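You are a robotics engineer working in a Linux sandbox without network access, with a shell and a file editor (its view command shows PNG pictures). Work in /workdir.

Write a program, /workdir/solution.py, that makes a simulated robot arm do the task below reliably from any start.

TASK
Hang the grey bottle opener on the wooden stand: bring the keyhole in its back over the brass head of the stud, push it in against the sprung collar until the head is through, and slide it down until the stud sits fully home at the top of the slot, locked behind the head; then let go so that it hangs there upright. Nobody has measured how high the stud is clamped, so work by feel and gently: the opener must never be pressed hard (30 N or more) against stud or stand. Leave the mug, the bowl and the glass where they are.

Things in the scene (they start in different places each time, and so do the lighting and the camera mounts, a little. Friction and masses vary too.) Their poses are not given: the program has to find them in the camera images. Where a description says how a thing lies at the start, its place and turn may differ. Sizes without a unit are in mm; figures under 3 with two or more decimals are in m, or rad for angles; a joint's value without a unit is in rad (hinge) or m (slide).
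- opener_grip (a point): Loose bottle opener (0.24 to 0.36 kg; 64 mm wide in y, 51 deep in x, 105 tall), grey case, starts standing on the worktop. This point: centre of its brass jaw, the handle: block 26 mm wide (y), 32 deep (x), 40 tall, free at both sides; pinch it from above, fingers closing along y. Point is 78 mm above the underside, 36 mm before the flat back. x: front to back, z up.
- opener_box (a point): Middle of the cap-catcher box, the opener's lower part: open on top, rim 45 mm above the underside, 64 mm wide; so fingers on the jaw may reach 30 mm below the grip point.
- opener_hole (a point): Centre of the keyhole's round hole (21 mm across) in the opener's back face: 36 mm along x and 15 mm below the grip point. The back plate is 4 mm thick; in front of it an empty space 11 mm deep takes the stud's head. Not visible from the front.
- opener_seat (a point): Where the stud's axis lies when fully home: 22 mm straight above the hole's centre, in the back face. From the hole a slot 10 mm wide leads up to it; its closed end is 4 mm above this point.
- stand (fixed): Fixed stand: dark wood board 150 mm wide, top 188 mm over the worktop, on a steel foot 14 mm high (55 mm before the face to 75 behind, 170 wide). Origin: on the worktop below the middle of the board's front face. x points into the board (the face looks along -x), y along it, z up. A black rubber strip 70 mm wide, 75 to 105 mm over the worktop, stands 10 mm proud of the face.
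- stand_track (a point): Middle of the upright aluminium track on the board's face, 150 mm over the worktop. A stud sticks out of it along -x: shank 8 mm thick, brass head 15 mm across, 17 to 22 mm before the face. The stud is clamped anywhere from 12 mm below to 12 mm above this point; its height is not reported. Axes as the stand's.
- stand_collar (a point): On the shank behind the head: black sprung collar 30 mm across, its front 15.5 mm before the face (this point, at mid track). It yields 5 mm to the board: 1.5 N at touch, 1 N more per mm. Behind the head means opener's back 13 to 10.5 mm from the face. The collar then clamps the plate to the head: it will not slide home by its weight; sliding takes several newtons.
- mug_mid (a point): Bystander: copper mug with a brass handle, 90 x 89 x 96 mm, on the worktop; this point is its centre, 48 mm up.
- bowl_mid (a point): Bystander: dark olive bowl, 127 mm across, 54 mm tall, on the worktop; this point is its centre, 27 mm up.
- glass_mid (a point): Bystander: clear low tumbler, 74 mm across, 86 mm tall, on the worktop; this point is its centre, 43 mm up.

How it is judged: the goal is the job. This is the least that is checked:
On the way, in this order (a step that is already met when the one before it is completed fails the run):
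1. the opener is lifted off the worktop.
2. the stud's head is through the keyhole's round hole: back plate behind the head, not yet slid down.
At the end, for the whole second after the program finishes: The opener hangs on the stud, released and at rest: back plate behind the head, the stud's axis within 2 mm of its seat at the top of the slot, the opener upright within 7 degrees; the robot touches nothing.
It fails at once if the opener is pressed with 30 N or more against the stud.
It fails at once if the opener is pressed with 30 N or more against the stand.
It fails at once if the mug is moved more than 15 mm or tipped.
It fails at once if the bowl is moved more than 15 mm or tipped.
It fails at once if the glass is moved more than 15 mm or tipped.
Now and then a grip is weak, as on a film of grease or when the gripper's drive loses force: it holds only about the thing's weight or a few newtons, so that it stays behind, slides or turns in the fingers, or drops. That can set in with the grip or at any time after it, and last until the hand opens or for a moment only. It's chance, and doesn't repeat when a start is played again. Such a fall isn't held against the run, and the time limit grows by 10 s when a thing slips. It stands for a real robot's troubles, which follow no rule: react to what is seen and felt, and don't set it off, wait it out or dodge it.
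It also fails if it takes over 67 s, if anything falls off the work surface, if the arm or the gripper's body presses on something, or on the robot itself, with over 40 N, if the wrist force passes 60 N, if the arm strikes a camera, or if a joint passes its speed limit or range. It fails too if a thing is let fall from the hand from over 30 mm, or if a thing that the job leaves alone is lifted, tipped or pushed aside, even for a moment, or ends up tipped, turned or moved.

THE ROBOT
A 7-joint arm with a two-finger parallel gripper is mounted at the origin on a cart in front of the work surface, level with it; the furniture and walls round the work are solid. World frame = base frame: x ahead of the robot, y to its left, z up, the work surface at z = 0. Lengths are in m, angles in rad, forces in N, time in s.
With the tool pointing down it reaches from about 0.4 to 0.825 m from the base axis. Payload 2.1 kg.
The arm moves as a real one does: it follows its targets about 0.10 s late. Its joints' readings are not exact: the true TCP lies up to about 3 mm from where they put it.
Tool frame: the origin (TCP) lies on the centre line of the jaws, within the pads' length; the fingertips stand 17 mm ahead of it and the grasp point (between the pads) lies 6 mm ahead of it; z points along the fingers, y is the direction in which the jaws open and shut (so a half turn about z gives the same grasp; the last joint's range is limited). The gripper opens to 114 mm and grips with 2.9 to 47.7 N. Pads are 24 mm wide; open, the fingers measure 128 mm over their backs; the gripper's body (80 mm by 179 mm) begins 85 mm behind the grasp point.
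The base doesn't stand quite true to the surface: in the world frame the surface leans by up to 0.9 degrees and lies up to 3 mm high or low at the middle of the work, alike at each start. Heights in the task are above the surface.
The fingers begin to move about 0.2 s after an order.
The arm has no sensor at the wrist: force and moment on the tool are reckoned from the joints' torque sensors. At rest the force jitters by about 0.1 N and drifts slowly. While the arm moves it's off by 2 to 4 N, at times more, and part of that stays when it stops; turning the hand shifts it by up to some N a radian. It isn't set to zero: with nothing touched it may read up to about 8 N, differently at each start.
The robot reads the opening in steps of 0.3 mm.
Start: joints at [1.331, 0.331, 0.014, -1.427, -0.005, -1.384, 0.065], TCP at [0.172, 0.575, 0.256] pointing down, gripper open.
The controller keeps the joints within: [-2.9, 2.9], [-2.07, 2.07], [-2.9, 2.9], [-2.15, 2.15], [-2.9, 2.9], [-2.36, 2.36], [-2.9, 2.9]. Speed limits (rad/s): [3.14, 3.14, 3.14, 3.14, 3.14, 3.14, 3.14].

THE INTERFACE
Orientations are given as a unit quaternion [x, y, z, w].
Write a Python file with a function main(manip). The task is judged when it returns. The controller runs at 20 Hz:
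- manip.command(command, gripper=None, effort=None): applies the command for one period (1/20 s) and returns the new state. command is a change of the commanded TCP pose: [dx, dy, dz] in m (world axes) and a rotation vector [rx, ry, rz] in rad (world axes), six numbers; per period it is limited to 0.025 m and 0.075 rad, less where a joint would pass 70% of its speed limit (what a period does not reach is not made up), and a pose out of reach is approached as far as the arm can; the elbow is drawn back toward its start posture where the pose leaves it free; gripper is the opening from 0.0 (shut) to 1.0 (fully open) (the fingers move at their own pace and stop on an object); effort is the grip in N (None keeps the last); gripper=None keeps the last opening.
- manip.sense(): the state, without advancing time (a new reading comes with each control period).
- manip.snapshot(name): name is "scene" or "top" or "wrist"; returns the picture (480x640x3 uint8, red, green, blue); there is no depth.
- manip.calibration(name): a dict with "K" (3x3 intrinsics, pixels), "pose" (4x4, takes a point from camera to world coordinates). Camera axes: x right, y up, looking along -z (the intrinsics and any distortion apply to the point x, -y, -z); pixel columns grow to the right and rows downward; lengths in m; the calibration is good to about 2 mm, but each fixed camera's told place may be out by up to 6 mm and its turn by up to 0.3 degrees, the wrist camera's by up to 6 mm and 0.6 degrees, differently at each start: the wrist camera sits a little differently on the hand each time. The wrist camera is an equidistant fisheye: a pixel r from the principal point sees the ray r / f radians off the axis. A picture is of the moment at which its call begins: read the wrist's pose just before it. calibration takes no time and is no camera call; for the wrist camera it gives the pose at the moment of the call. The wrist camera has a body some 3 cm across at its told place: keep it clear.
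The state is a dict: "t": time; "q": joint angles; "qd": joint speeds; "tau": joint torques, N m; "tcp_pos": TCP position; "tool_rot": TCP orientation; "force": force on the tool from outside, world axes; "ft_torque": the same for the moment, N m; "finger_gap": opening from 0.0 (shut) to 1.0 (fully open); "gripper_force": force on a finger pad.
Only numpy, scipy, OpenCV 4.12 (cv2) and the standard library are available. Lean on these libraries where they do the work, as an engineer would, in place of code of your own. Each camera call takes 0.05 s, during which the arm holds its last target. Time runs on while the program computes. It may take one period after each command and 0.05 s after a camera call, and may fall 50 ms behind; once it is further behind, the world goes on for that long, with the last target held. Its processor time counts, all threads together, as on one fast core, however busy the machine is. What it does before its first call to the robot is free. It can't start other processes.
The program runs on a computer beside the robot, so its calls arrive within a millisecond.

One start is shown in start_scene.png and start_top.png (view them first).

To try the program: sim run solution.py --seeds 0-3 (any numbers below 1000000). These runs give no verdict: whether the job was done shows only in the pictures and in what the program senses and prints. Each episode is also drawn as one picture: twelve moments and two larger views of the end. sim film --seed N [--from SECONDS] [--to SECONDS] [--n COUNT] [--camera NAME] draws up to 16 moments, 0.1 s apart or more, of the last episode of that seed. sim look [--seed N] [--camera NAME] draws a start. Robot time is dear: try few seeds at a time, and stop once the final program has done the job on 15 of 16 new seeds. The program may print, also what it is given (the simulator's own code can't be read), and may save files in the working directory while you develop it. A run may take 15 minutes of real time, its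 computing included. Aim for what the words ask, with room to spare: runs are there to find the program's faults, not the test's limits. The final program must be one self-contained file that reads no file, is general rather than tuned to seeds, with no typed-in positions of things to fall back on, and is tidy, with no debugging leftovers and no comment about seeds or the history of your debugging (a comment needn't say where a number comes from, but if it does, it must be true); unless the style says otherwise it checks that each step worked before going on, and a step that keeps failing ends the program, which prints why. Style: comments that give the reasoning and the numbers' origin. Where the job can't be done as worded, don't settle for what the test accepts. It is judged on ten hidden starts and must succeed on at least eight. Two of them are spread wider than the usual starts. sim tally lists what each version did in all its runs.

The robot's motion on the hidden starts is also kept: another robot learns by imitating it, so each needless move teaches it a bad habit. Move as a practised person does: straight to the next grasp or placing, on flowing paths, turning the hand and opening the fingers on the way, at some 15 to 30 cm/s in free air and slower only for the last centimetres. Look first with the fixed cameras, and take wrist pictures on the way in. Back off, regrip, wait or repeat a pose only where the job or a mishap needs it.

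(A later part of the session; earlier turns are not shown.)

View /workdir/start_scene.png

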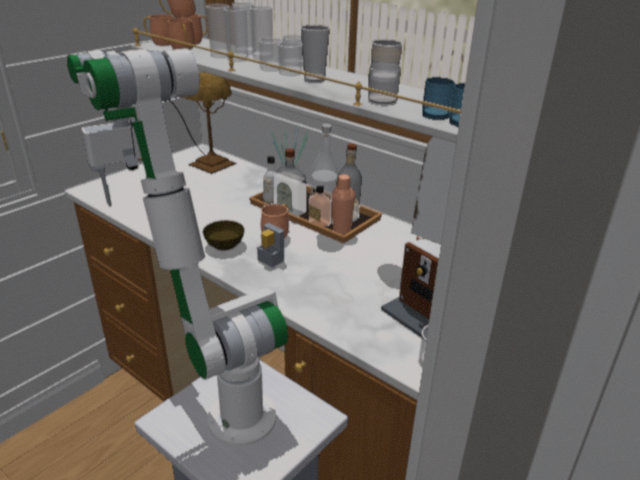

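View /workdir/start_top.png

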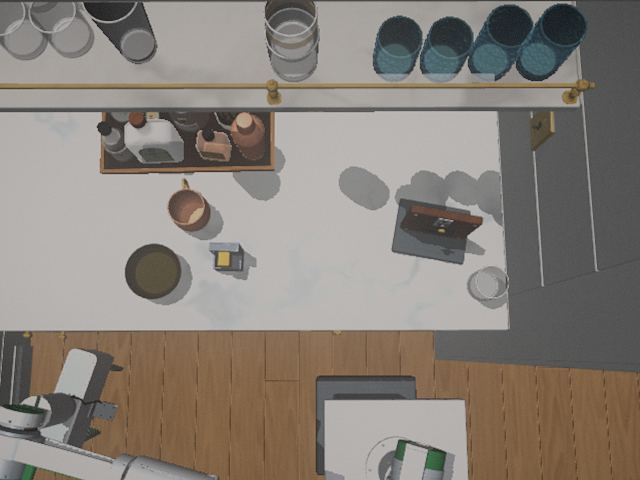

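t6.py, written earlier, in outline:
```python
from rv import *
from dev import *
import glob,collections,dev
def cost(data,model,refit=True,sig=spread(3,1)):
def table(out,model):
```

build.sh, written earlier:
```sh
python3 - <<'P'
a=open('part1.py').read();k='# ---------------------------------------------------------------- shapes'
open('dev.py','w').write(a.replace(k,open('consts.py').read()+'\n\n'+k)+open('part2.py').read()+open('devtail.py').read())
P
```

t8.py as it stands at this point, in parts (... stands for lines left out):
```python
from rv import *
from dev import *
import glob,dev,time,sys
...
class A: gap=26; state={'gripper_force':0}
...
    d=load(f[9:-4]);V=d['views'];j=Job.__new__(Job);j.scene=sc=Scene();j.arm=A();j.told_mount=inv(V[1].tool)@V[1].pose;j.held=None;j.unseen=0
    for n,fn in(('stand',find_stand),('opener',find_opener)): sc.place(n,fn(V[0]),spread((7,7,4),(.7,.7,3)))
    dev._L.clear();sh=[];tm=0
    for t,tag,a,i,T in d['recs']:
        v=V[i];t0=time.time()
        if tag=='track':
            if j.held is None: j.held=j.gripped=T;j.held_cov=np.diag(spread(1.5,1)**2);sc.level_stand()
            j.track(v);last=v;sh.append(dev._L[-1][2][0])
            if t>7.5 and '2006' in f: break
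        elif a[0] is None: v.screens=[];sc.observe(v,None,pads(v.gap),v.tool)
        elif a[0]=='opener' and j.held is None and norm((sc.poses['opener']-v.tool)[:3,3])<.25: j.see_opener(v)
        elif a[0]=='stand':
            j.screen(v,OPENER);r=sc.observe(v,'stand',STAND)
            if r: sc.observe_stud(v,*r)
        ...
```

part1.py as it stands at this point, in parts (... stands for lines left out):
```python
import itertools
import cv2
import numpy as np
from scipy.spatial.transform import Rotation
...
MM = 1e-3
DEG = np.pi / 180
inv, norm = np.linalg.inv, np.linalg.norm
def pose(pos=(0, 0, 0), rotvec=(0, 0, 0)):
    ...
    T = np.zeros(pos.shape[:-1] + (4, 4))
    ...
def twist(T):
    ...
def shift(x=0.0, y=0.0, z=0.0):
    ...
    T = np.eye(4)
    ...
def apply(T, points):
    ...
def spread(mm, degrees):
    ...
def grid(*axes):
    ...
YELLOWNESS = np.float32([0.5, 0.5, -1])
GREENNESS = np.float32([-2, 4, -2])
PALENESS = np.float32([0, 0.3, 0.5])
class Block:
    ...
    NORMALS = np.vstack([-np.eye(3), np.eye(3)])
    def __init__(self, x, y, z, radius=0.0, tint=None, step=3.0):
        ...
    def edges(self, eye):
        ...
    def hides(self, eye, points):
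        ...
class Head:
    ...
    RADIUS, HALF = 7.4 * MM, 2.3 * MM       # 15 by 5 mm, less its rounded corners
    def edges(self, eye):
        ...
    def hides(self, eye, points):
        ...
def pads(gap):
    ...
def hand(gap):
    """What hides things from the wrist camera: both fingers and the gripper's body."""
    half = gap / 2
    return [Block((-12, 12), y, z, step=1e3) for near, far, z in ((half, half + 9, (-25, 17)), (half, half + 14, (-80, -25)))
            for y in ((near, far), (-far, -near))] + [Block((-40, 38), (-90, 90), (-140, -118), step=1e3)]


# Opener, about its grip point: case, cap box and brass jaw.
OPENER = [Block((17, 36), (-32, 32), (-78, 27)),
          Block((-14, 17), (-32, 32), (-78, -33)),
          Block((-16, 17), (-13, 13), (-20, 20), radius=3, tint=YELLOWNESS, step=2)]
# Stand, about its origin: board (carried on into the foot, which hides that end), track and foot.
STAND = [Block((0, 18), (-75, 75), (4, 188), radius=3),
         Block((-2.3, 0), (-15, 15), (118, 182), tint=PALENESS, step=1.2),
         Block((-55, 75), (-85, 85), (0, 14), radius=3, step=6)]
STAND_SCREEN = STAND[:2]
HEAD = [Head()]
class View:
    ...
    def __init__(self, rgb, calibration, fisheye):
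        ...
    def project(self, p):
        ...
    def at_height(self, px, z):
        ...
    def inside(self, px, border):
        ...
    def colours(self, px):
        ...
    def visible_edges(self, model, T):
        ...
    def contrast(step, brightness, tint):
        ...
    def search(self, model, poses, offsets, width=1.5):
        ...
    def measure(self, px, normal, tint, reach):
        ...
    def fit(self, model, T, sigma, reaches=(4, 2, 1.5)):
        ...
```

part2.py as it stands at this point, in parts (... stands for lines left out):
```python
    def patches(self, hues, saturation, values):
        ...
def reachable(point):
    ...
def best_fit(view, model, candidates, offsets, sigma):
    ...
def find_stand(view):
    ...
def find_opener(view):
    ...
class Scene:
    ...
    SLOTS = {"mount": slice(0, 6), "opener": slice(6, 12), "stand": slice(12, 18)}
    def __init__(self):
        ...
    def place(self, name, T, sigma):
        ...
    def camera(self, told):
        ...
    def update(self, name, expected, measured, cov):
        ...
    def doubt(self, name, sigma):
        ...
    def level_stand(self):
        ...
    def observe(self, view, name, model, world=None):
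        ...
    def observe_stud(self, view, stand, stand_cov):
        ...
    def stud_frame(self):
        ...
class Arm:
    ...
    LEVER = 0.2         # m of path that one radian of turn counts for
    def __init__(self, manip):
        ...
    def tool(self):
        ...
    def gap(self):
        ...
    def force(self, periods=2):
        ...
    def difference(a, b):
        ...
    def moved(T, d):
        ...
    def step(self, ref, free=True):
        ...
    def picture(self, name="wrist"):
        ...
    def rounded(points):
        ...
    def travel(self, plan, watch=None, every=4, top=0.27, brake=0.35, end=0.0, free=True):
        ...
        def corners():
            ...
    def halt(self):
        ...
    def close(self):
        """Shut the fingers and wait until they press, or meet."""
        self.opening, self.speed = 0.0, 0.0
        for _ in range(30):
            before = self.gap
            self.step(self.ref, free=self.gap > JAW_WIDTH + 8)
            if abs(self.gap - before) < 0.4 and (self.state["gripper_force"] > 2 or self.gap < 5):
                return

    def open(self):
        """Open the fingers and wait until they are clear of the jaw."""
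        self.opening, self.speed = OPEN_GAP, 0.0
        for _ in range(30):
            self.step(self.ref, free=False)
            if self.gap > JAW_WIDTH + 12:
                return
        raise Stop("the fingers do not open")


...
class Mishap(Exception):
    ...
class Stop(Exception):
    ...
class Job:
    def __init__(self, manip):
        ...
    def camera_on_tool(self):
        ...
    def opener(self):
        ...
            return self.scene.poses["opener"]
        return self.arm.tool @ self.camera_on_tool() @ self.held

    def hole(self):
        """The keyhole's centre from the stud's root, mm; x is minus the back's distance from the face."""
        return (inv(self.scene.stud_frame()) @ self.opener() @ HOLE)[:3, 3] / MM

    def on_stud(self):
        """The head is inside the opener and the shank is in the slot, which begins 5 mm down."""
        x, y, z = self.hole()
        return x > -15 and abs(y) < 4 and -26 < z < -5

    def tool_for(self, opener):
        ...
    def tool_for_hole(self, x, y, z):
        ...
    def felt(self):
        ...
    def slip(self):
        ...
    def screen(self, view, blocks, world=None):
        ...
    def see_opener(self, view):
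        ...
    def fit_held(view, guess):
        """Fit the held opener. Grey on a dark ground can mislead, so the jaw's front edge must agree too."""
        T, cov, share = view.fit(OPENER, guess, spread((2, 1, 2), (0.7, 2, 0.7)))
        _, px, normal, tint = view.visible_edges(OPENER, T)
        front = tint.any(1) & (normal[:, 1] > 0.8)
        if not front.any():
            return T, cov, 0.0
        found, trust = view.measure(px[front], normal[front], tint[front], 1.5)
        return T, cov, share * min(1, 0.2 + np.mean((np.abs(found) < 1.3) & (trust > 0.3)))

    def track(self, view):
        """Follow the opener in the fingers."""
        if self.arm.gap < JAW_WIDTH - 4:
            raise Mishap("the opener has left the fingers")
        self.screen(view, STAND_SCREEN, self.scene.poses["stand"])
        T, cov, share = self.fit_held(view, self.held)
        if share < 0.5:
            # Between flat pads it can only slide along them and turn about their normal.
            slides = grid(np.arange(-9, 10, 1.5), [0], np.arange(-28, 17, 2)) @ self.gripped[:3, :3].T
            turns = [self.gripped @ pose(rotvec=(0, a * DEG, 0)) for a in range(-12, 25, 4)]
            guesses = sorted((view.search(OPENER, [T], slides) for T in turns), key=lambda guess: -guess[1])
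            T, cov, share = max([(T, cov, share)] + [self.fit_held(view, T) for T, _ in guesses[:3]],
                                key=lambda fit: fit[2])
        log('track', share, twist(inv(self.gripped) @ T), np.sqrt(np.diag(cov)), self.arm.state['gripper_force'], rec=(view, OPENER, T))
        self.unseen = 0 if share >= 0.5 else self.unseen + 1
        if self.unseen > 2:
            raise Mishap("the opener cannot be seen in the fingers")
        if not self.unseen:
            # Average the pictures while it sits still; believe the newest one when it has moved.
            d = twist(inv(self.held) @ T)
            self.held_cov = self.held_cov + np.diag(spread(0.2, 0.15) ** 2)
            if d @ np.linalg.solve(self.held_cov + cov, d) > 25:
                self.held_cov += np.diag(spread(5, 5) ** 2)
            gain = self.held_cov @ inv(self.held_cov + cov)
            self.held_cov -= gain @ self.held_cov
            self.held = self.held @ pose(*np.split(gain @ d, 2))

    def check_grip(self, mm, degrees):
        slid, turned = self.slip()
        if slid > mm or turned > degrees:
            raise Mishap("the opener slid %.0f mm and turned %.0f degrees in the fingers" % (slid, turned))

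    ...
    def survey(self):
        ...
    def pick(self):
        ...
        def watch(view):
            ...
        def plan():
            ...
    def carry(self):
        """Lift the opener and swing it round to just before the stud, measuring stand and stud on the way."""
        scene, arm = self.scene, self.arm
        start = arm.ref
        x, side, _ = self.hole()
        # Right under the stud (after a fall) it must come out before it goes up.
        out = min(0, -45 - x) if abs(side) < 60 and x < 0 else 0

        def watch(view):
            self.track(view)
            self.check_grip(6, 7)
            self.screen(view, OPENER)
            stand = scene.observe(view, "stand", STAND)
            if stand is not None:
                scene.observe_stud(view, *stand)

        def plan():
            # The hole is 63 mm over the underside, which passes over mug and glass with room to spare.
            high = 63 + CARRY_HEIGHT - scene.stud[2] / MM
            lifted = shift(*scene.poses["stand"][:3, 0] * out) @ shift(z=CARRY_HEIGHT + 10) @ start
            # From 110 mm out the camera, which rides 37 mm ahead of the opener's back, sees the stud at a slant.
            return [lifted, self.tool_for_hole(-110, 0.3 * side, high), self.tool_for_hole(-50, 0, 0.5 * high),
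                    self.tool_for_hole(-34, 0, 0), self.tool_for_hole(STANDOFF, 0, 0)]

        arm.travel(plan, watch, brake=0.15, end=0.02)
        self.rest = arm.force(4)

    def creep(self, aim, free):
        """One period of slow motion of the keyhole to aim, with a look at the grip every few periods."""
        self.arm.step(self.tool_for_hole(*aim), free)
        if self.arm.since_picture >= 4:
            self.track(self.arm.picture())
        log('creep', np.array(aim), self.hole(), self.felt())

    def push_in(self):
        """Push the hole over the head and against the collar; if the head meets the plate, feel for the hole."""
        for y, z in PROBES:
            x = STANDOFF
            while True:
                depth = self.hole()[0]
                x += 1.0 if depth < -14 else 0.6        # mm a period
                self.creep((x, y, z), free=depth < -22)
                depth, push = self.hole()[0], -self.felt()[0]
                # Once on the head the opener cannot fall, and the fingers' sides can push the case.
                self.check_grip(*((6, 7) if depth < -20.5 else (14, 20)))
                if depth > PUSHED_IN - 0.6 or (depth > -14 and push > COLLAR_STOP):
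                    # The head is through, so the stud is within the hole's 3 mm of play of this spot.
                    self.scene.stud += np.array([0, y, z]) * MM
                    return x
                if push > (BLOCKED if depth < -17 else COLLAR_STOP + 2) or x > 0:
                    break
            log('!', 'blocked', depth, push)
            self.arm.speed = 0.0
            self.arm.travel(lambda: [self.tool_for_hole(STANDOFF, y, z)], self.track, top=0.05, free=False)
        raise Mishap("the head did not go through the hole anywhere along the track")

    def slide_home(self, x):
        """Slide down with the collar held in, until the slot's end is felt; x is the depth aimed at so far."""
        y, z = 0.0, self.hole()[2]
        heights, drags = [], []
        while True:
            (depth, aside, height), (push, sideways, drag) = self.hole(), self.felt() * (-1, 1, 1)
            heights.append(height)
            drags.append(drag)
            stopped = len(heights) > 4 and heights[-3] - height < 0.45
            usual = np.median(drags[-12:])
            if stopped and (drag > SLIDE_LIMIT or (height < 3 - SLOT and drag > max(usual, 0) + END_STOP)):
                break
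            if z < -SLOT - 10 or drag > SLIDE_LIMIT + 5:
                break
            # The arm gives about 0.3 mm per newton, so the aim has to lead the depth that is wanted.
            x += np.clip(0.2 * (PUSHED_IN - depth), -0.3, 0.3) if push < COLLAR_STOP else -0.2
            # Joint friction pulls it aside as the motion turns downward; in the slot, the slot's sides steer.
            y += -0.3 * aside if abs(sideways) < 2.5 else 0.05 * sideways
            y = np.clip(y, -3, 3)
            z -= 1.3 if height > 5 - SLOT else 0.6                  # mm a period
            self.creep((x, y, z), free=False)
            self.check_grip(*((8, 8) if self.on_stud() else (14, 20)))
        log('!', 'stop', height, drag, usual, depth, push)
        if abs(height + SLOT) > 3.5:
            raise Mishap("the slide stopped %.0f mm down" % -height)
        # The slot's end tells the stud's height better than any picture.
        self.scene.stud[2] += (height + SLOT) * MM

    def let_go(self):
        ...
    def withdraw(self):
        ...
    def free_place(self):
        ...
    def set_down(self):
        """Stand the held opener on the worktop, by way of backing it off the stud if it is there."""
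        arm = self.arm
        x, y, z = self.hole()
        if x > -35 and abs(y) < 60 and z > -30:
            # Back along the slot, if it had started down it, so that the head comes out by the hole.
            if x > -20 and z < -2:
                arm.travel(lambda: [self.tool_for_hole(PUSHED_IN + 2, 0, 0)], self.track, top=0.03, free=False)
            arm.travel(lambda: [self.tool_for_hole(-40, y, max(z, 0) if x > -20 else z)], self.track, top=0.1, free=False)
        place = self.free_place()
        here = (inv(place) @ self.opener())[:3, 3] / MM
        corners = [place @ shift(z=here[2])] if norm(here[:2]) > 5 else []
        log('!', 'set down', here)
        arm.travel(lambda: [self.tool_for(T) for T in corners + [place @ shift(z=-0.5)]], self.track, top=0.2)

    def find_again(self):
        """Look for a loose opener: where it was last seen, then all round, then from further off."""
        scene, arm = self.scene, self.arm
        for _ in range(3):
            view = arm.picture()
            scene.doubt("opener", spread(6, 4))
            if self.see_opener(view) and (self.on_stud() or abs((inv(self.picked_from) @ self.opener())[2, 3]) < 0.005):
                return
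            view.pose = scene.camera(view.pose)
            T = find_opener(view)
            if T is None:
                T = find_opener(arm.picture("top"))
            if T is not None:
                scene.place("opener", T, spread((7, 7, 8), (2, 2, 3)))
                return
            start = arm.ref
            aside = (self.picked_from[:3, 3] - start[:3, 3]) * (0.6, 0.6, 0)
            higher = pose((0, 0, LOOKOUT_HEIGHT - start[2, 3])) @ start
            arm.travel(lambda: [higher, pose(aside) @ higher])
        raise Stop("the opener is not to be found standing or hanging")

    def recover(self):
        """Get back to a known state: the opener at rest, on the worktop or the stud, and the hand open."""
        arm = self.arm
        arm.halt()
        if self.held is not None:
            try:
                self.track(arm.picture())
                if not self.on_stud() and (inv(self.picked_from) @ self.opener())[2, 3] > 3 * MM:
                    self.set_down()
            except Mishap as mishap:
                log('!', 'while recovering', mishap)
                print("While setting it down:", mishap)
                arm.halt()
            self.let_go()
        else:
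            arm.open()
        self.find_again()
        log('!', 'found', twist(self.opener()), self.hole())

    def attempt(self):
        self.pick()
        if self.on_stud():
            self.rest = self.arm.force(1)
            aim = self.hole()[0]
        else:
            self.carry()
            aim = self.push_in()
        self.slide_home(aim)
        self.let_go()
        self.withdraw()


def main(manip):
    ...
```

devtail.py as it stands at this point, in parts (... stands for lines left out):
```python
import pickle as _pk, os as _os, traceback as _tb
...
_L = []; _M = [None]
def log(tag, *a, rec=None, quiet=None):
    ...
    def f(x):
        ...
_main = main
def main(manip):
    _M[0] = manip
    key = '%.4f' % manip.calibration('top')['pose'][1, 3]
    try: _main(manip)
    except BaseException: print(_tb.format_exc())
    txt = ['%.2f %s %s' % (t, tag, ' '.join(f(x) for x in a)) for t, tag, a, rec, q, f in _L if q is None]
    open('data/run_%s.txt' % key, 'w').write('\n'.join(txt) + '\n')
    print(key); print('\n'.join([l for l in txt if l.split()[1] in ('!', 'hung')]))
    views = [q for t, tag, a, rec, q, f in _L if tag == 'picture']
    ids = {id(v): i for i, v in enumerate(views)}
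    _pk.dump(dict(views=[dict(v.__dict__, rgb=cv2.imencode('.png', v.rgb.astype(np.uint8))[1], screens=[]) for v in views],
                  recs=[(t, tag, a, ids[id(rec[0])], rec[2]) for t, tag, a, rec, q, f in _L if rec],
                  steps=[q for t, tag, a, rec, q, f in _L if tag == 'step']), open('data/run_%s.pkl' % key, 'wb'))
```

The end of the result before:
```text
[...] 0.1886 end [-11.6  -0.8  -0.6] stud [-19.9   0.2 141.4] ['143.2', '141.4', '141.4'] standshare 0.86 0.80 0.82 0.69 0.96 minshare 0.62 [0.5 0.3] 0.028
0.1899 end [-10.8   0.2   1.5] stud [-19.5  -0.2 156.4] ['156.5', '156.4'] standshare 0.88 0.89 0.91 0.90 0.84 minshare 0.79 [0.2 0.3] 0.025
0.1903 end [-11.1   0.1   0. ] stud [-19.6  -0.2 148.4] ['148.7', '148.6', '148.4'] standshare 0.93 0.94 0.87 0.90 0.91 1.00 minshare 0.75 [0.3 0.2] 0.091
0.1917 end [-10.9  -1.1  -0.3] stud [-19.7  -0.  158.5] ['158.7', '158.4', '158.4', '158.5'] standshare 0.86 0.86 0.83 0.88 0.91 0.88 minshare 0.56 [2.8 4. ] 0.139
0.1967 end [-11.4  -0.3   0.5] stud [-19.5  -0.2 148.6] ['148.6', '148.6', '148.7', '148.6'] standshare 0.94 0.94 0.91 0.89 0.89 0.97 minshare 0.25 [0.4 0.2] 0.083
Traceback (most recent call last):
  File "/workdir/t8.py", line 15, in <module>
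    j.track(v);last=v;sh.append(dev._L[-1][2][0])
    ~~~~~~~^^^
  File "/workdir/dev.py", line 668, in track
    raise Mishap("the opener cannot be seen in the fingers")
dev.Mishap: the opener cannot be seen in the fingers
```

```bash
cd /workdir; python3 - <<'E'
s=open('t8.py').read()
s=s.replace("            j.track(v);last=v;sh.append(dev._L[-1][2][0])","            j.unseen=0;j.track(v);last=v;sh.append(dev._L[-1][2][0])\n            if sh[-1]<.6: o=over(v,[(OPENER,dev._L[-1][3][2])],pad=25);cv2.putText(o,'%s %.2f %.2f'%(f[9:-4],t,sh[-1]),(5,25),0,.8,(255,0,0),2);ims.append(o)").replace("E=[]","E=[];ims=[]")+"\nprint(len(ims))\nif ims:sheet(ims[::len(ims)//12+1])\n"
open('t8.py','w').write(s)
E
python3 t8.py | tail -4
```

View /workdir/m.png

```text
0.2006 end [-15.8   3.4  23.6] stud [-19.6  -0.1 138.9] ['138.7', '138.8', '138.7', '138.9'] standshare 0.87 0.91 0.92 0.88 0.91 0.83 0.96 minshare 0.24 [0.2 0.1] 0.185
0.2025 end [-10.9  -0.1   0.5] stud [-19.6   0.  153.9] ['153.8', '153.8', '153.7', '153.9'] standshare 0.93 0.94 0.92 0.90 0.91 0.99 minshare 0.33 [0.3 0.4] 0.190
[-11.3  -0.1   0.3] [0.5 0.5 0.5]
10
```

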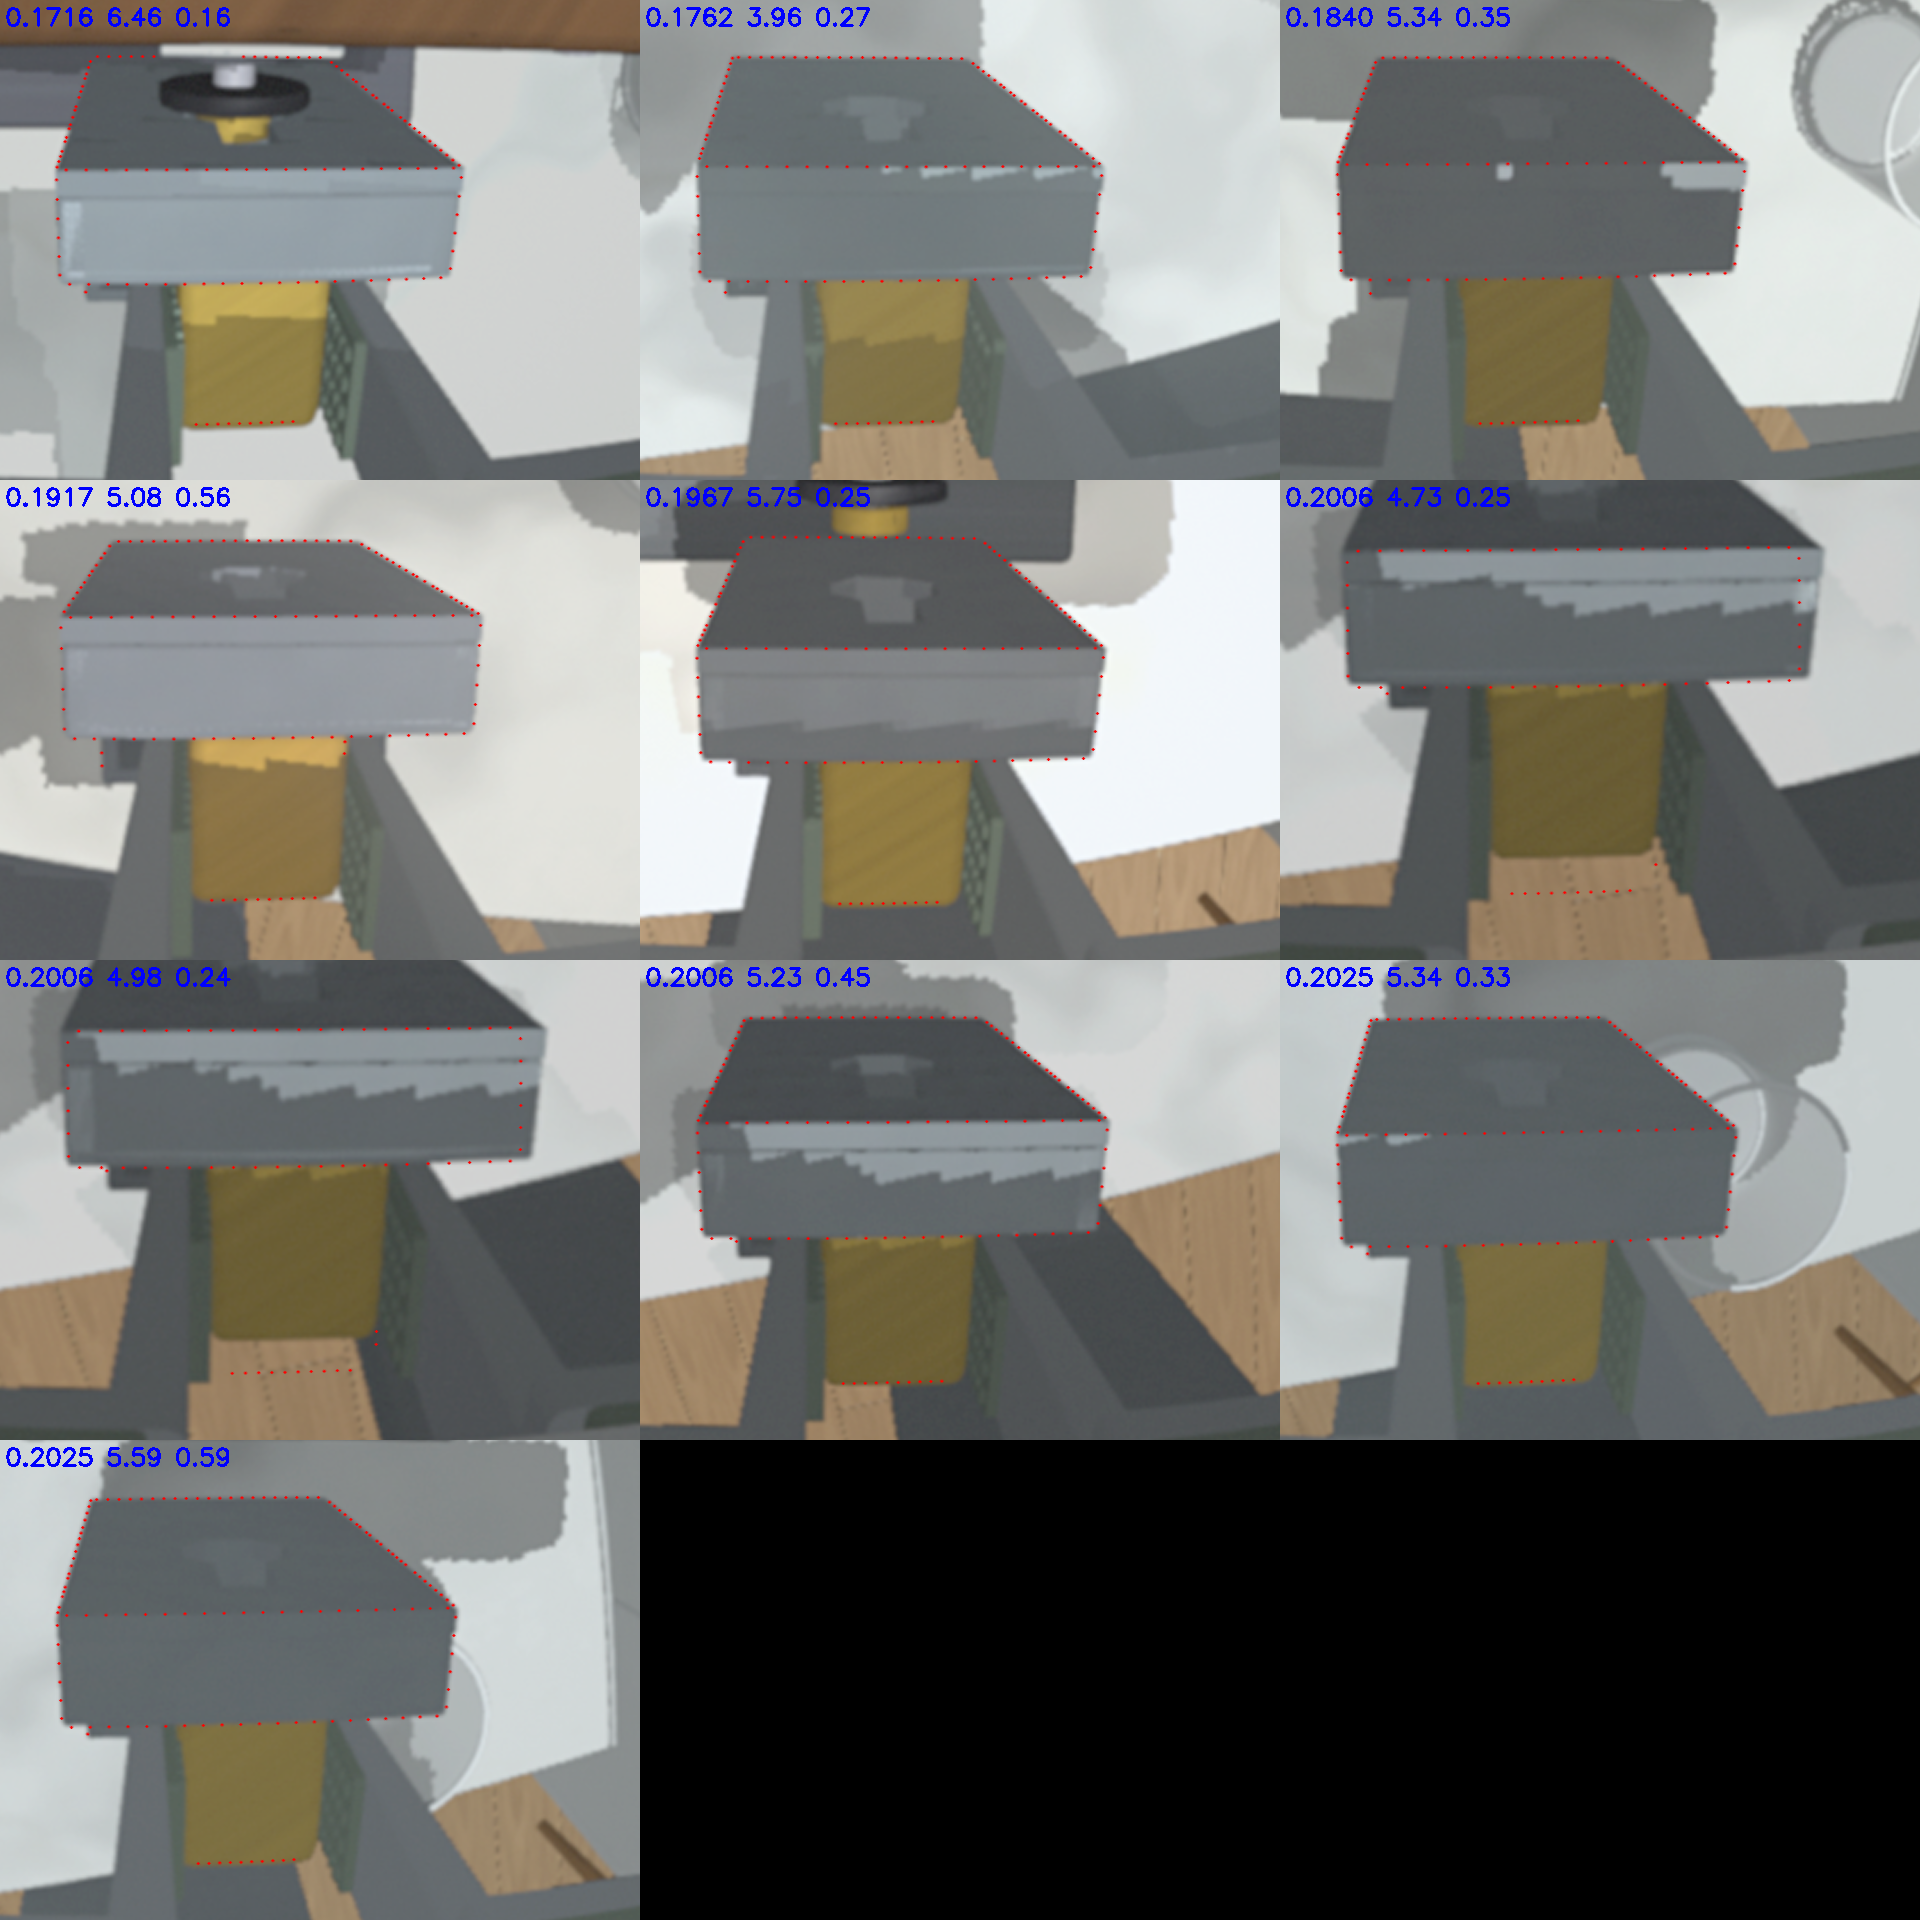

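```bash
cd /workdir; cat > t9.py <<'E'
import sys;sys.argv=['']
from t6 import *
H=[]
for f in sorted(glob.glob('data/run_*.pkl')):
    d=load(f[9:-4])
    for t,tag,a,i,T in [r for r in d['recs'] if r[1]=='track'][:5]:
        v=d['views'][i];v.screens=[(inv(inv(v.tool)@v.pose),hand(26))];H.append((v,T))
for cf,jf,r,top in[(17,-16,3,27),(17.3,-16,2,27),(17.3,-16.3,2.5,27)]:
    m=[Block((cf,36),(-32,32),(-78,top)),Block((-14,17),(-32,32),(-78,-33)),Block((jf,17),(-13,13),(-20,20),radius=r,step=2)]
    print(cf,jf,r);table(cost(H,m),m)
E
python3 t9.py
```

```text
82 68
17 -16 3
(0, '+x +y') 1081 found 1.00  px -0.00 iqr 0.15  mm -0.00
(0, '+x +z') 1365 found 0.98  px -0.10 iqr 0.17  mm -0.04
(0, '+y +z') 390 found 0.98  px 0.09 iqr 0.50  mm 0.03
(0, '-x +z') 1365 found 0.95  px -0.58 iqr 0.51  mm -0.22
(0, '-y +x') 1519 found 1.00  px -0.03 iqr 0.14  mm -0.02
(0, '-y +z') 390 found 0.97  px -0.25 iqr 0.61  mm -0.10
(0, '-z +x') 1365 found 1.00  px 0.03 iqr 0.16  mm 0.02
(2, '-x +z') 620 found 1.00  px 0.76 iqr 0.39  mm 0.32
(2, '-y +z') 393 found 1.00  px 0.59 iqr 0.32  mm 0.25
17.3 -16 2
(0, '+x +y') 1084 found 1.00  px 0.04 iqr 0.16  mm 0.02
(0, '+x +z') 1365 found 0.98  px -0.04 iqr 0.14  mm -0.01
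(0, '+y +z') 390 found 0.98  px 0.10 iqr 0.54  mm 0.04
(0, '-x +z') 1365 found 0.96  px 0.06 iqr 0.54  mm 0.02
(0, '-y +x') 1520 found 1.00  px 0.02 iqr 0.13  mm 0.01
(0, '-y +z') 390 found 0.98  px -0.20 iqr 0.75  mm -0.08
(0, '-z +x') 1365 found 1.00  px -0.01 iqr 0.15  mm -0.01
(2, '-x +z') 650 found 1.00  px -0.07 iqr 0.25  mm -0.03
(2, '-y +z') 430 found 1.00  px 0.27 iqr 0.31  mm 0.11
17.3 -16.3 2.5
(0, '+x +y') 1083 found 1.00  px 0.05 iqr 0.18  mm 0.02
(0, '+x +z') 1365 found 0.98  px -0.04 iqr 0.14  mm -0.01
(0, '+y +z') 390 found 0.98  px 0.12 iqr 0.52  mm 0.04
(0, '-x +z') 1365 found 0.96  px 0.10 iqr 0.53  mm 0.04
(0, '-y +x') 1520 found 1.00  px 0.01 iqr 0.14  mm 0.01
(0, '-y +z') 390 found 0.98  px -0.17 iqr 0.78  mm -0.07
(0, '-z +x') 1365 found 1.00  px -0.02 iqr 0.16  mm -0.01
(2, '-x +z') 601 found 1.00  px -0.15 iqr 0.26  mm -0.06
(2, '-y +z') 429 found 1.00  px 0.44 iqr 0.37  mm 0.18
```

```bash
cd /workdir; python3 - <<'E'
p=open('part1.py').read()
p=p.replace("Block((17, 36), (-32, 32)","Block((17.3, 36), (-32, 32)").replace("Block((-14, 17), (-32","Block((-14, 17.3), (-32").replace("Block((-16, 17), (-13, 13), (-20, 20), radius=3","Block((-16, 17.3), (-13, 13), (-20, 20), radius=2")
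open('part1.py','w').write(p)
s=open('part2.py').read()
s=s.replace('''        found, trust = view.measure(px[front], normal[front], tint[front], 1.5)
        return T, cov, share * min(1, 0.2 + np.mean((np.abs(found) < 1.3) & (trust > 0.3)))
''','''        px, normal = px[front], normal[front]
        # Any contrast counts here: the floor behind it may be as yellow as the brass.
        found, trust = view.measure(px, normal, 0 * tint[front], 1.5)
        brass = view.colours((px - 4 * normal)[None])[0] @ YELLOWNESS > 15
        return T, cov, share * min(1, 0.2 + np.mean(brass & (np.abs(found) < 1.5) & (trust > 0.3)))
''')
s=s.replace('''        if self.unseen > 2:
            raise Mishap("the opener cannot be seen in the fingers")
''','').replace('''        slid, turned = self.slip()
        if slid > mm''','''        if self.unseen > 2:
            raise Mishap("the opener cannot be seen in the fingers")
        slid, turned = self.slip()
        if slid > mm''')
s=s.replace('''            self.check_grip(6, 7)
''','''            # A slip that is over is allowed for in the aim; left standing on the worktop, it is gripped afresh.
            self.check_grip(*((12, 13) if self.clearance() > 5 else (5, 13)))
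''')
s=s.replace('''    def on_stud(self):''','''    def clearance(self):
        """Height of the opener's underside over the worktop, mm."""
        return (inv(self.picked_from) @ self.opener())[2, 3] / MM

    def on_stud(self):''')
s=s.replace("self.tool_for_hole(-50, 0, 0.5 * high),\n                    self.tool_for_hole(-34, 0, 0),","self.tool_for_hole(-56, 0, 0.5 * high),\n                    self.tool_for_hole(-42, 0, 0),")
s=s.replace("arm.travel(plan, watch, brake=0.15, end=0.02)","arm.travel(plan, watch, brake=0.12, end=0.02)")
a=s.index("    def creep(");b=s.index("    def slide_home(")
s=s[:a]+'''    def creep(self, aim, free):
        """One period of slow motion of the keyhole to aim, with a look at the grip every few periods."""
        arm = self.arm
        d = arm.difference(self.tool_for_hole(*aim), arm.ref)
        # After a slip the hand eases over to its new place, at most 2 mm and 1 degree a period.
        arm.step(arm.moved(arm.ref, d / max(1, norm(d[:3]) / (2 * MM), norm(d[3:]) / DEG)), free)
        if arm.since_picture >= 4:
            self.track(arm.picture())
        log('creep', np.array(aim), self.hole(), self.felt())

    def probe(self, y, z):
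        """Push the hole at (y, z) over the head and against the collar; returns the depth aimed at, or None."""
        x, waited = STANDOFF, 0
        while True:
            depth, *off = self.hole() - (0, y, z)
            push = -self.felt()[0]
            # Once on the head the opener cannot fall, and the fingers' sides can push the case.
            self.check_grip(*((12, 13) if depth < -20.5 else (16, 20)))
            if depth > PUSHED_IN - 0.6 or (depth > -14 and push > COLLAR_STOP):
                return x
            if push > (BLOCKED if depth < -17 else COLLAR_STOP + 2) or x > 0:
                log('!', 'blocked', depth, push)
                return None
            if depth < -22.5 and norm(off) > 1.2 and waited < 16:
                waited += 1         # the hole has 3 mm of play round the head: line up before they meet
            else:
                x += 1.0 if depth < -14 else 0.6        # mm a period
            self.creep((x, y, z), free=depth < -22 and push < 3)

    def push_in(self):
        """Get the head through the hole; where it meets the plate instead, feel for the hole."""
        probes = list(PROBES)
        for _ in range(len(probes) + 2):
            (y, z), before = probes[0], self.held
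            x = self.probe(y, z)
            if x is not None:
                self.scene.stud += np.array([0, y, z]) * MM
                return x
            self.arm.speed = 0.0
            self.arm.travel(lambda: [self.tool_for_hole(STANDOFF, y, z)], self.track, every=2, top=0.05, free=False)
            # A miss that comes of a slip says nothing against that spot.
            if norm((inv(before @ HOLE) @ self.held @ HOLE)[:3, 3]) < 2 * MM:
                probes.append(probes.pop(0))
        raise Mishap("the head did not go through the hole anywhere along the track")

'''+s[b:]
s=s.replace("height < 3 - SLOT and drag","height < 4.5 - SLOT and drag").replace("abs(height + SLOT) > 3.5","abs(height + SLOT) > 4.5").replace("(14, 20)","(16, 20)")
s=s.replace('''            self.check_grip(*((8, 8) if self.on_stud() else (16, 20)))''','''            self.check_grip(16, 20)''')
a=s.index("    def recover(");b=s.index("    def attempt(")
s=s[:a]+'''    def recover(self):
        """Get back to a known state: the opener at rest, on the worktop or the stud, and the hand open."""
        arm = self.arm
        arm.halt()
        tries = 0
        while self.held is not None:
            tries += 1
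            try:
                self.track(arm.picture())
                if not self.on_stud() and self.clearance() > 3:
                    self.set_down()
                self.let_go()
            except Mishap as mishap:
                log('!', 'while recovering', mishap)
                arm.halt()
                if arm.gap < JAW_WIDTH - 4:
                    self.let_go()
                elif tries == 3:
                    raise Stop("the opener cannot be set down: %s" % mishap)
        arm.open()
        self.find_again()
        log('!', 'found', twist(self.opener()), self.hole())

'''+s[b:]
s=s.replace("abs((inv(self.picked_from) @ self.opener())[2, 3]) < 0.005","abs(self.clearance()) < 5")
s=s.replace("self.track, top=0.2)","self.track,\n                   top=0.03 if self.unseen else 0.2, brake=0.2)")
s=s.replace('''        for _ in range(30):
            self.step(self.ref, free=False)
            if self.gap > JAW_WIDTH + 12:
                return
''','''        for _ in range(30):
            if self.gap > JAW_WIDTH + 12:
                return
            self.step(self.ref, free=False)
''')
open('part2.py','w').write(s)
t=open('devtail.py').read()
t=t.replace("    try: _main(manip)\n",'''    class W:
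        n = 0; done = False
        def __getattr__(s, k): return getattr(manip, k)
        def command(s, c, g=None, e=None):
            if key in FAULT and not s.done:
                mode, t0, steps = FAULT[key]
                if manip.sense()['t'] >= t0 and (g == 0 or s.n):
                    if not s.n: log('!', 'FAULT', mode)
                    s.n += 1
                    if g > 0 or s.n > steps: s.done = True
                    elif mode == 'open': g = 27.5 / 114
                    else: e = mode
            return manip.command(c, g, e)
    try: _main(W())
''').replace("_L = [];","FAULT = {}\n_L = [];")
open('devtail.py','w').write(t)
E
sed -i 's/^PROBES.*/PROBES = [(0, 0), (0, 3), (0, -3), (3, 0), (-3, 0), (0, 7), (0, -7), (0, 11), (0, -11)]/' consts.py
sh build.sh; python3 t8.py | cut -c1-60,130-; sim run dev.py --seeds 7,11,12,13 | grep -v drawn
```

```text
0.1716 end [-12.2  -0.1   0.8] stud [-19.6  -0.2 154.3] ['150.90 0.98 minshare 0.86 [4.5 3.3] 0.027
0.1762 end [-10.7   0.5   0.3] stud [-19.7  -0.  153. ] ['150.98 minshare 0.88 [0.3 0.5] 0.028
0.1840 end [-10.3   0.9   0.5] stud [-19.6  -0.1 149.8] ['140.88 0.96 minshare 0.84 [0.3 1. ] 0.025
0.1844 end [-10.5  -0.    0.4] stud [-19.8  -0.1 143.2] ['140.81 0.91 minshare 0.86 [1.6 2.1] 0.084
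0.1855 end [-11.   -0.7  -0. ] stud [-19.7   0.  159.9] ['160.88 minshare 0.74 [1.5 3.1] 0.088
0.1866 end [-11.7  -0.1   0.6] stud [-19.7  -0.1 155. ] ['15hare 0.86 [0.2 0.7] 0.023
0.1886 end [-11.   -0.8  -0.2] stud [-19.9   0.2 141.4] ['140.83 [0.2 0.5] 0.029
0.1899 end [-10.3   0.1   1.7] stud [-19.5  -0.2 156.4] ['15 1. ] 0.024
0.1903 end [-10.7   0.2   0.2] stud [-19.6  -0.2 148.4] ['14hare 0.75 [0.1 0.9] 0.044
0.1917 end [-10.7  -1.1  -0.5] stud [-19.7  -0.  158.5] ['150.88 minshare 0.75 [3.2 3.7] 0.095
0.1967 end [-10.9  -0.4   0.8] stud [-19.5  -0.1 148.7] ['140.97 minshare 0.84 [0.2 0.8] 0.031
0.2006 end [-15.6   3.4  23.8] stud [-19.6  -0.1 138.9] ['130.83 0.96 minshare 0.72 [0.3 0.4] 0.045
0.2025 end [-10.4  -0.2   0.8] stud [-19.6   0.  153.9] ['150.99 minshare 0.79 [0.4 0.6] 0.049
[-10.9  -0.1   0.4] [0.6 0.5 0.6]
0
seed 7: ran (12.28 s, 0.48 s of it while the program computed)
  peaks (forces smoothed over 0.04 s; joint_speed as a share of its limit): {'wrist_N': 9.29, 'joint_speed': 0.28}
  printed:
    The opener hangs on the stud.
    0.2006
    9.63 ! stop -21.93 6.83 1.10 -10.89 8.73
    10.63 hung [-12.9  -0.2 -22.5] 0.73 [True, True, True]
seed 11: ran (11.48 s, 0.33 s of it while the program computed)
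  peaks (forces smoothed over 0.04 s; joint_speed as a share of its limit): {'wrist_N': 13.24, 'joint_speed': 0.25}
  printed:
    The opener hangs on the stud.
    0.1886
    8.93 ! stop -21.76 8.03 2.63 -11.63 12.01
    9.93 hung [-13.9   0.5 -21.1] 0.76 [True, True, True]
seed 12: ran (11.43 s, 0.58 s of it while the program computed)
  peaks (forces smoothed over 0.04 s; joint_speed as a share of its limit): {'wrist_N': 9.61, 'joint_speed': 0.35}
  printed:
    The opener hangs on the stud.
    0.1826
    8.76 ! stop -21.36 8.29 3.25 -10.68 5.51
    9.76 hung [-12.6   0.1 -23. ] 1.59 [True, True, True]
seed 13: ran (11.32 s, 0.37 s of it while the program computed)
  peaks (forces smoothed over 0.04 s; joint_speed as a share of its limit): {'wrist_N': 12.1, 'joint_speed': 0.25}
  printed:
    The opener hangs on the stud.
    0.1762
    8.71 ! stop -21.38 9.53 3.89 -10.95 5.28
    9.71 hung [-12.9   0.3 -22.3] 0.75 [True, True, True]
4 run
```

```bash
cd /workdir; mk(){ sed "s/^FAULT = {}/FAULT = $1/" dev.py > fault.py; }; mk "{'0.2006':('open',4.6,8),'0.1886':('open',5.9,8),'0.1826':(2.9,3.8,999),'0.1762':('open',3.0,8)}"; sim run fault.py --seeds 7,11,12,13
```

```text
seed 7: ran (10.71 s, 0.36 s of it while the program computed)
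  peaks (forces smoothed over 0.04 s; joint_speed as a share of its limit): {'wrist_N': 5.29, 'joint_speed': 0.27}
  printed:
    Mishap: the opener has left the fingers
    Giving up: the opener is not to be found standing or hanging
    0.2006
    4.62 ! FAULT open
    5.59 ! mishap the opener has left the fingers
    5.64 ! while recovering the opener has left the fingers
seed 11: ran (12.21 s, 0.41 s of it while the program computed)
  peaks (forces smoothed over 0.04 s; joint_speed as a share of its limit): {'wrist_N': 6.63, 'joint_speed': 0.37}
  printed:
    Mishap: the opener has left the fingers
    Giving up: the opener is not to be found standing or hanging
    0.1886
    5.96 ! FAULT open
    6.96 ! mishap the opener has left the fingers
    7.01 ! while recovering the opener has left the fingers
seed 12: ran (14.26 s, 0.81 s of it while the program computed)
  peaks (forces smoothed over 0.04 s; joint_speed as a share of its limit): {'wrist_N': 6.06, 'joint_speed': 0.68}
  printed:
    Mishap: the opener slid 13 mm and turned 26 degrees in the fingers
    Mishap: the wrist camera does not find the opener where it was expected
    Giving up: the opener is not to be found standing or hanging
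    0.1826
    3.83 ! FAULT 2.90
    4.29 ! mishap the opener slid 13 mm and turned 26 degrees in the fingers
    4.40 ! set down [  16.5 -115.   111.9]
    7.87 ! found [431.4 347.9  78. ][ -0.   -0.2 167.9] [-102.6  261.   -82.4]
    10.67 ! mishap the wrist camera does not find the opener where it was expected
seed 13: ran (14.51 s, 0.51 s of it while the program computed)
  peaks (forces smoothed over 0.04 s; joint_speed as a share of its limit): {'wrist_N': 10.01, 'joint_speed': 0.23}
  printed:
    Mishap: the opener has left the fingers
    The opener hangs on the stud.
    0.1762
    3.00 ! FAULT open
    3.90 ! mishap the opener has left the fingers
    3.95 ! while recovering the opener has left the fingers
    4.62 ! found [456.6 391.   79.5][  0.3  -0.6 -10.6] [-242.4  245.8  -82.6]
    11.77 ! stop -21.71 6.95 2.42 -11.08 6.74
    12.77 hung [-12.7   0.1 -22.4] 0.57 [True, True, True]
seed 7 drawn, picture: /workdir/pics/film_31_7.png
seed 11 drawn, picture: /workdir/pics/film_31_11.png
seed 12 drawn, picture: /workdir/pics/film_31_12.png
seed 13 drawn, picture: /workdir/pics/film_31_13.png
4 run
```

```bash
cd /workdir; python3 -c "
import cv2,numpy as np
cv2.imwrite('m.png',np.vstack([cv2.imread('pics/film_31_%d.png'%i)[675:] for i in (7,11,12)]))"; sim film --seed 12 --from 3.9 --to 8 --n 16 --camera scene; awk '$1>3.5' data/run_0.1826.txt; awk '$1>4.5' data/run_0.2006.txt;  awk '$1>3 && $1<6' data/run_0.1762.txt
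```

View /workdir/m.png

```text
picture: /workdir/pics/part_2_12.png
3.73 track 0.94 [0.  0.1 0. ][-0.1  0.  -0. ] [0.1 0.1 0.4][0.2 0.1 0.2] 44.98
3.83 ! FAULT 2.90
4.04 track 0.88 [ 1.2 -0.  -1.5][ 0.3  8.  -0.4] [0.1 0.1 0.5][0.3 0.1 0.2] 2.90
4.29 track 0.54 [  5.3  -0.4 -11.8][ 0.6 26.  -0.4] [0.4 0.2 0.7][0.4 0.8 0.3] 2.90
4.29 ! mishap the opener slid 13 mm and turned 26 degrees in the fingers
4.40 track 0.62 [  2.5  -0.3 -10.6][ 0.8 26.9 -0. ] [0.3 0.2 0.5][0.3 0.8 0.3] 2.90
4.40 ! set down [  16.5 -115.   111.9]
4.65 track 0.73 [  2.1  -0.5 -10.7][ 1.3 29.7  0.3] [0.2 0.2 0.5][0.3 0.4 0.3] 2.90
4.90 track 0.71 [  2.1  -0.5 -10.6][ 1.4 30.2  0.3] [0.2 0.2 0.5][0.3 0.2 0.3] 2.90
5.15 track 0.73 [  1.9  -0.5 -11.9][ 1.4 34.1  0.3] [0.2 0.2 0.5][0.4 0.2 0.3] 2.90
5.40 track 0.68 [ -6.9   0.1 -29.7][ 0.3 12.7 -0.4] [0.1 0.3 0.7][0.5 0.1 0.2] 2.90
5.70 track 0.64 [ -6.2   0.4 -26.8][ 0.4 12.7 -0.3] [0.1 0.4 0.7][0.6 0.1 0.2] 2.90
5.95 track 0.59 [ -6.1   1.2 -28. ][ 0.4 11.5 -0.3] [0.1 0.3 0.6][0.4 0.1 0.3] 2.90
6.50 observe opener 0.46 [ 19.1  -5.4 -14. ][-2.9  3.  -0.3]
6.57 best_fit [0.4] 0.39
6.62 best_fit [0.53] 0.51
7.77 observe opener 0.29 [-16.8   3.7   0.1][ 1.4 -1.2 -0.5]
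7.82 best_fit [0.34] 0.27
7.87 best_fit [0.49] 0.59
7.87 ! found [431.4 347.9  78. ][ -0.   -0.2 167.9] [-102.6  261.   -82.4]
8.12 observe opener 0.47 [ -4.6  -4.9 -10.2][2.1 0.6 4.8]
8.37 observe opener 0.25 [ -4.9  -2.7 -12.5][ 0.  -0.1  3.2]
8.62 observe opener 0.32 [ -3.9  -1.3 -11.8][-1.2 -0.3  0.2]
8.87 observe opener 0.47 [ -4.3   0.5 -15.6][-3.5 -2.4  5.2]
9.12 observe opener 0.42 [ -3.1   0.9 -17. ][-2.8 -2.4  2.5]
9.42 observe opener 0.50 [ -3.6   1.1 -19.5][-3.1  0.4  4.4]
9.67 observe opener 0.46 [ -3.    0.9 -18.5][-2.5  1.5  3.7]
9.92 observe opener 0.37 [ -1.6   1.7 -15.9][-2.8  2.1  2.3]
10.17 observe opener 0.39 [  2.3   2.2 -14.7][-2.1 -5.   5. ]
10.42 observe opener 0.31 [  3.7   0.7 -15.3][-0.3 -2.7  5.1]
10.67 observe opener 0.26 [-19.6  -1.5   3.5][0.1 0.6 2. ]
10.67 ! mishap the wrist camera does not find the opener where it was expected
10.72 observe opener 0.44 [-9.2 -1.6  0.3][ 0.5 -0.4  5.9]
10.77 best_fit [0.3] 0.26
10.82 best_fit [0.51] 0.47
12.07 observe opener 0.35 [ 5.5  0.2 -6.4][0.7 2.1 5.1]
12.13 best_fit [0.36] 0.26
12.48 observe opener 0.55 [10.7  0.7 -0.7][ 1.4 -4.2  5.4]
12.53 best_fit [0.33] 0.31
4.62 ! FAULT open
4.72 track 0.91 [0.  0.1 0.2][ 0.1  0.  -0. ] [0.1 0.1 0.4][0.2 0.1 0.2] 45.00
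5.04 track 0.20 [ -6.4   0.3 -29.9][-0.3 18.3  1.2] [0.2 0.2 0.9][0.5 0.4 0.2] 0.00
5.04 observe stand 0.90 [-2.1  0.5 -0.4][ 0.3 -0.   0.3]
5.29 track 0.06 [ -4.7   0.  -13.7][-0.  13.   0.1] [0.2 0.5 1.4][0.6 0.2 0.4] 0.00
5.34 observe stand 0.91 [ 0.1  0.1 -0.5][-0.   0.1  0. ]
5.34 stud 0.81 0.76 [-19.4  -0.  139. ] 0.67
5.59 ! mishap the opener has left the fingers
5.64 ! while recovering the opener has left the fingers
6.24 observe opener 0.29 [-15.9  11.5   5.7][ 1.2  1.1 -0.6]
7.89 observe opener 0.17 [-18.    1.8   3.2][ 1.9 -0.7  0.4]
8.74 observe opener 0.20 [-19.6  -4.6   5.1][-0.7 -1.7  1.1]
3.15 track 0.96 [-0.4 -0.1  0.4][ 0.   0.  -0.3] [0.1 0.1 0.3][0.2 0.1 0.2] 44.98
3.40 track 0.90 [-0.2  0.6 -9.8][ 0.1 -0.  -0.1] [0.1 0.1 0.4][0.2 0.1 0.2] 0.00
3.65 track 0.07 [  8.8  -1.9 -20.9][ 0.2  3.9 -0.5] [0.3 0.2 1.7][0.4 0.2 0.4] 0.00
3.90 ! mishap the opener has left the fingers
3.95 ! while recovering the opener has left the fingers
4.55 observe opener 0.31 [ -9.2 -11.9   3.3][-2.   1.3  0.3]
4.62 best_fit [0.61] 0.91
4.62 ! found [456.6 391.   79.5][  0.3  -0.6 -10.6] [-242.4  245.8  -82.6]
4.87 observe opener 0.95 [-1.1  0.9 -4.4][-0.5 -0.3  0.6]
5.12 observe opener 0.94 [-0.1  0.1 -0.7][-0.2 -0.  -0.1]
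5.37 observe opener 0.97 [-0.3 -0.2 -0.2][-0.   0.   0.1]
5.62 observe opener 0.96 [-0.2 -0.2  0. ][ 0.1 -0.   0.2]
5.67 at grasp [ 0.1 -2.  -3.6][-0.  0.  0.] [-1.3  1.7 -4.5][-0.2  0.3 -0.1] [455.4 392.1  74.7][ -0.3  -0.9 -10. ]
```

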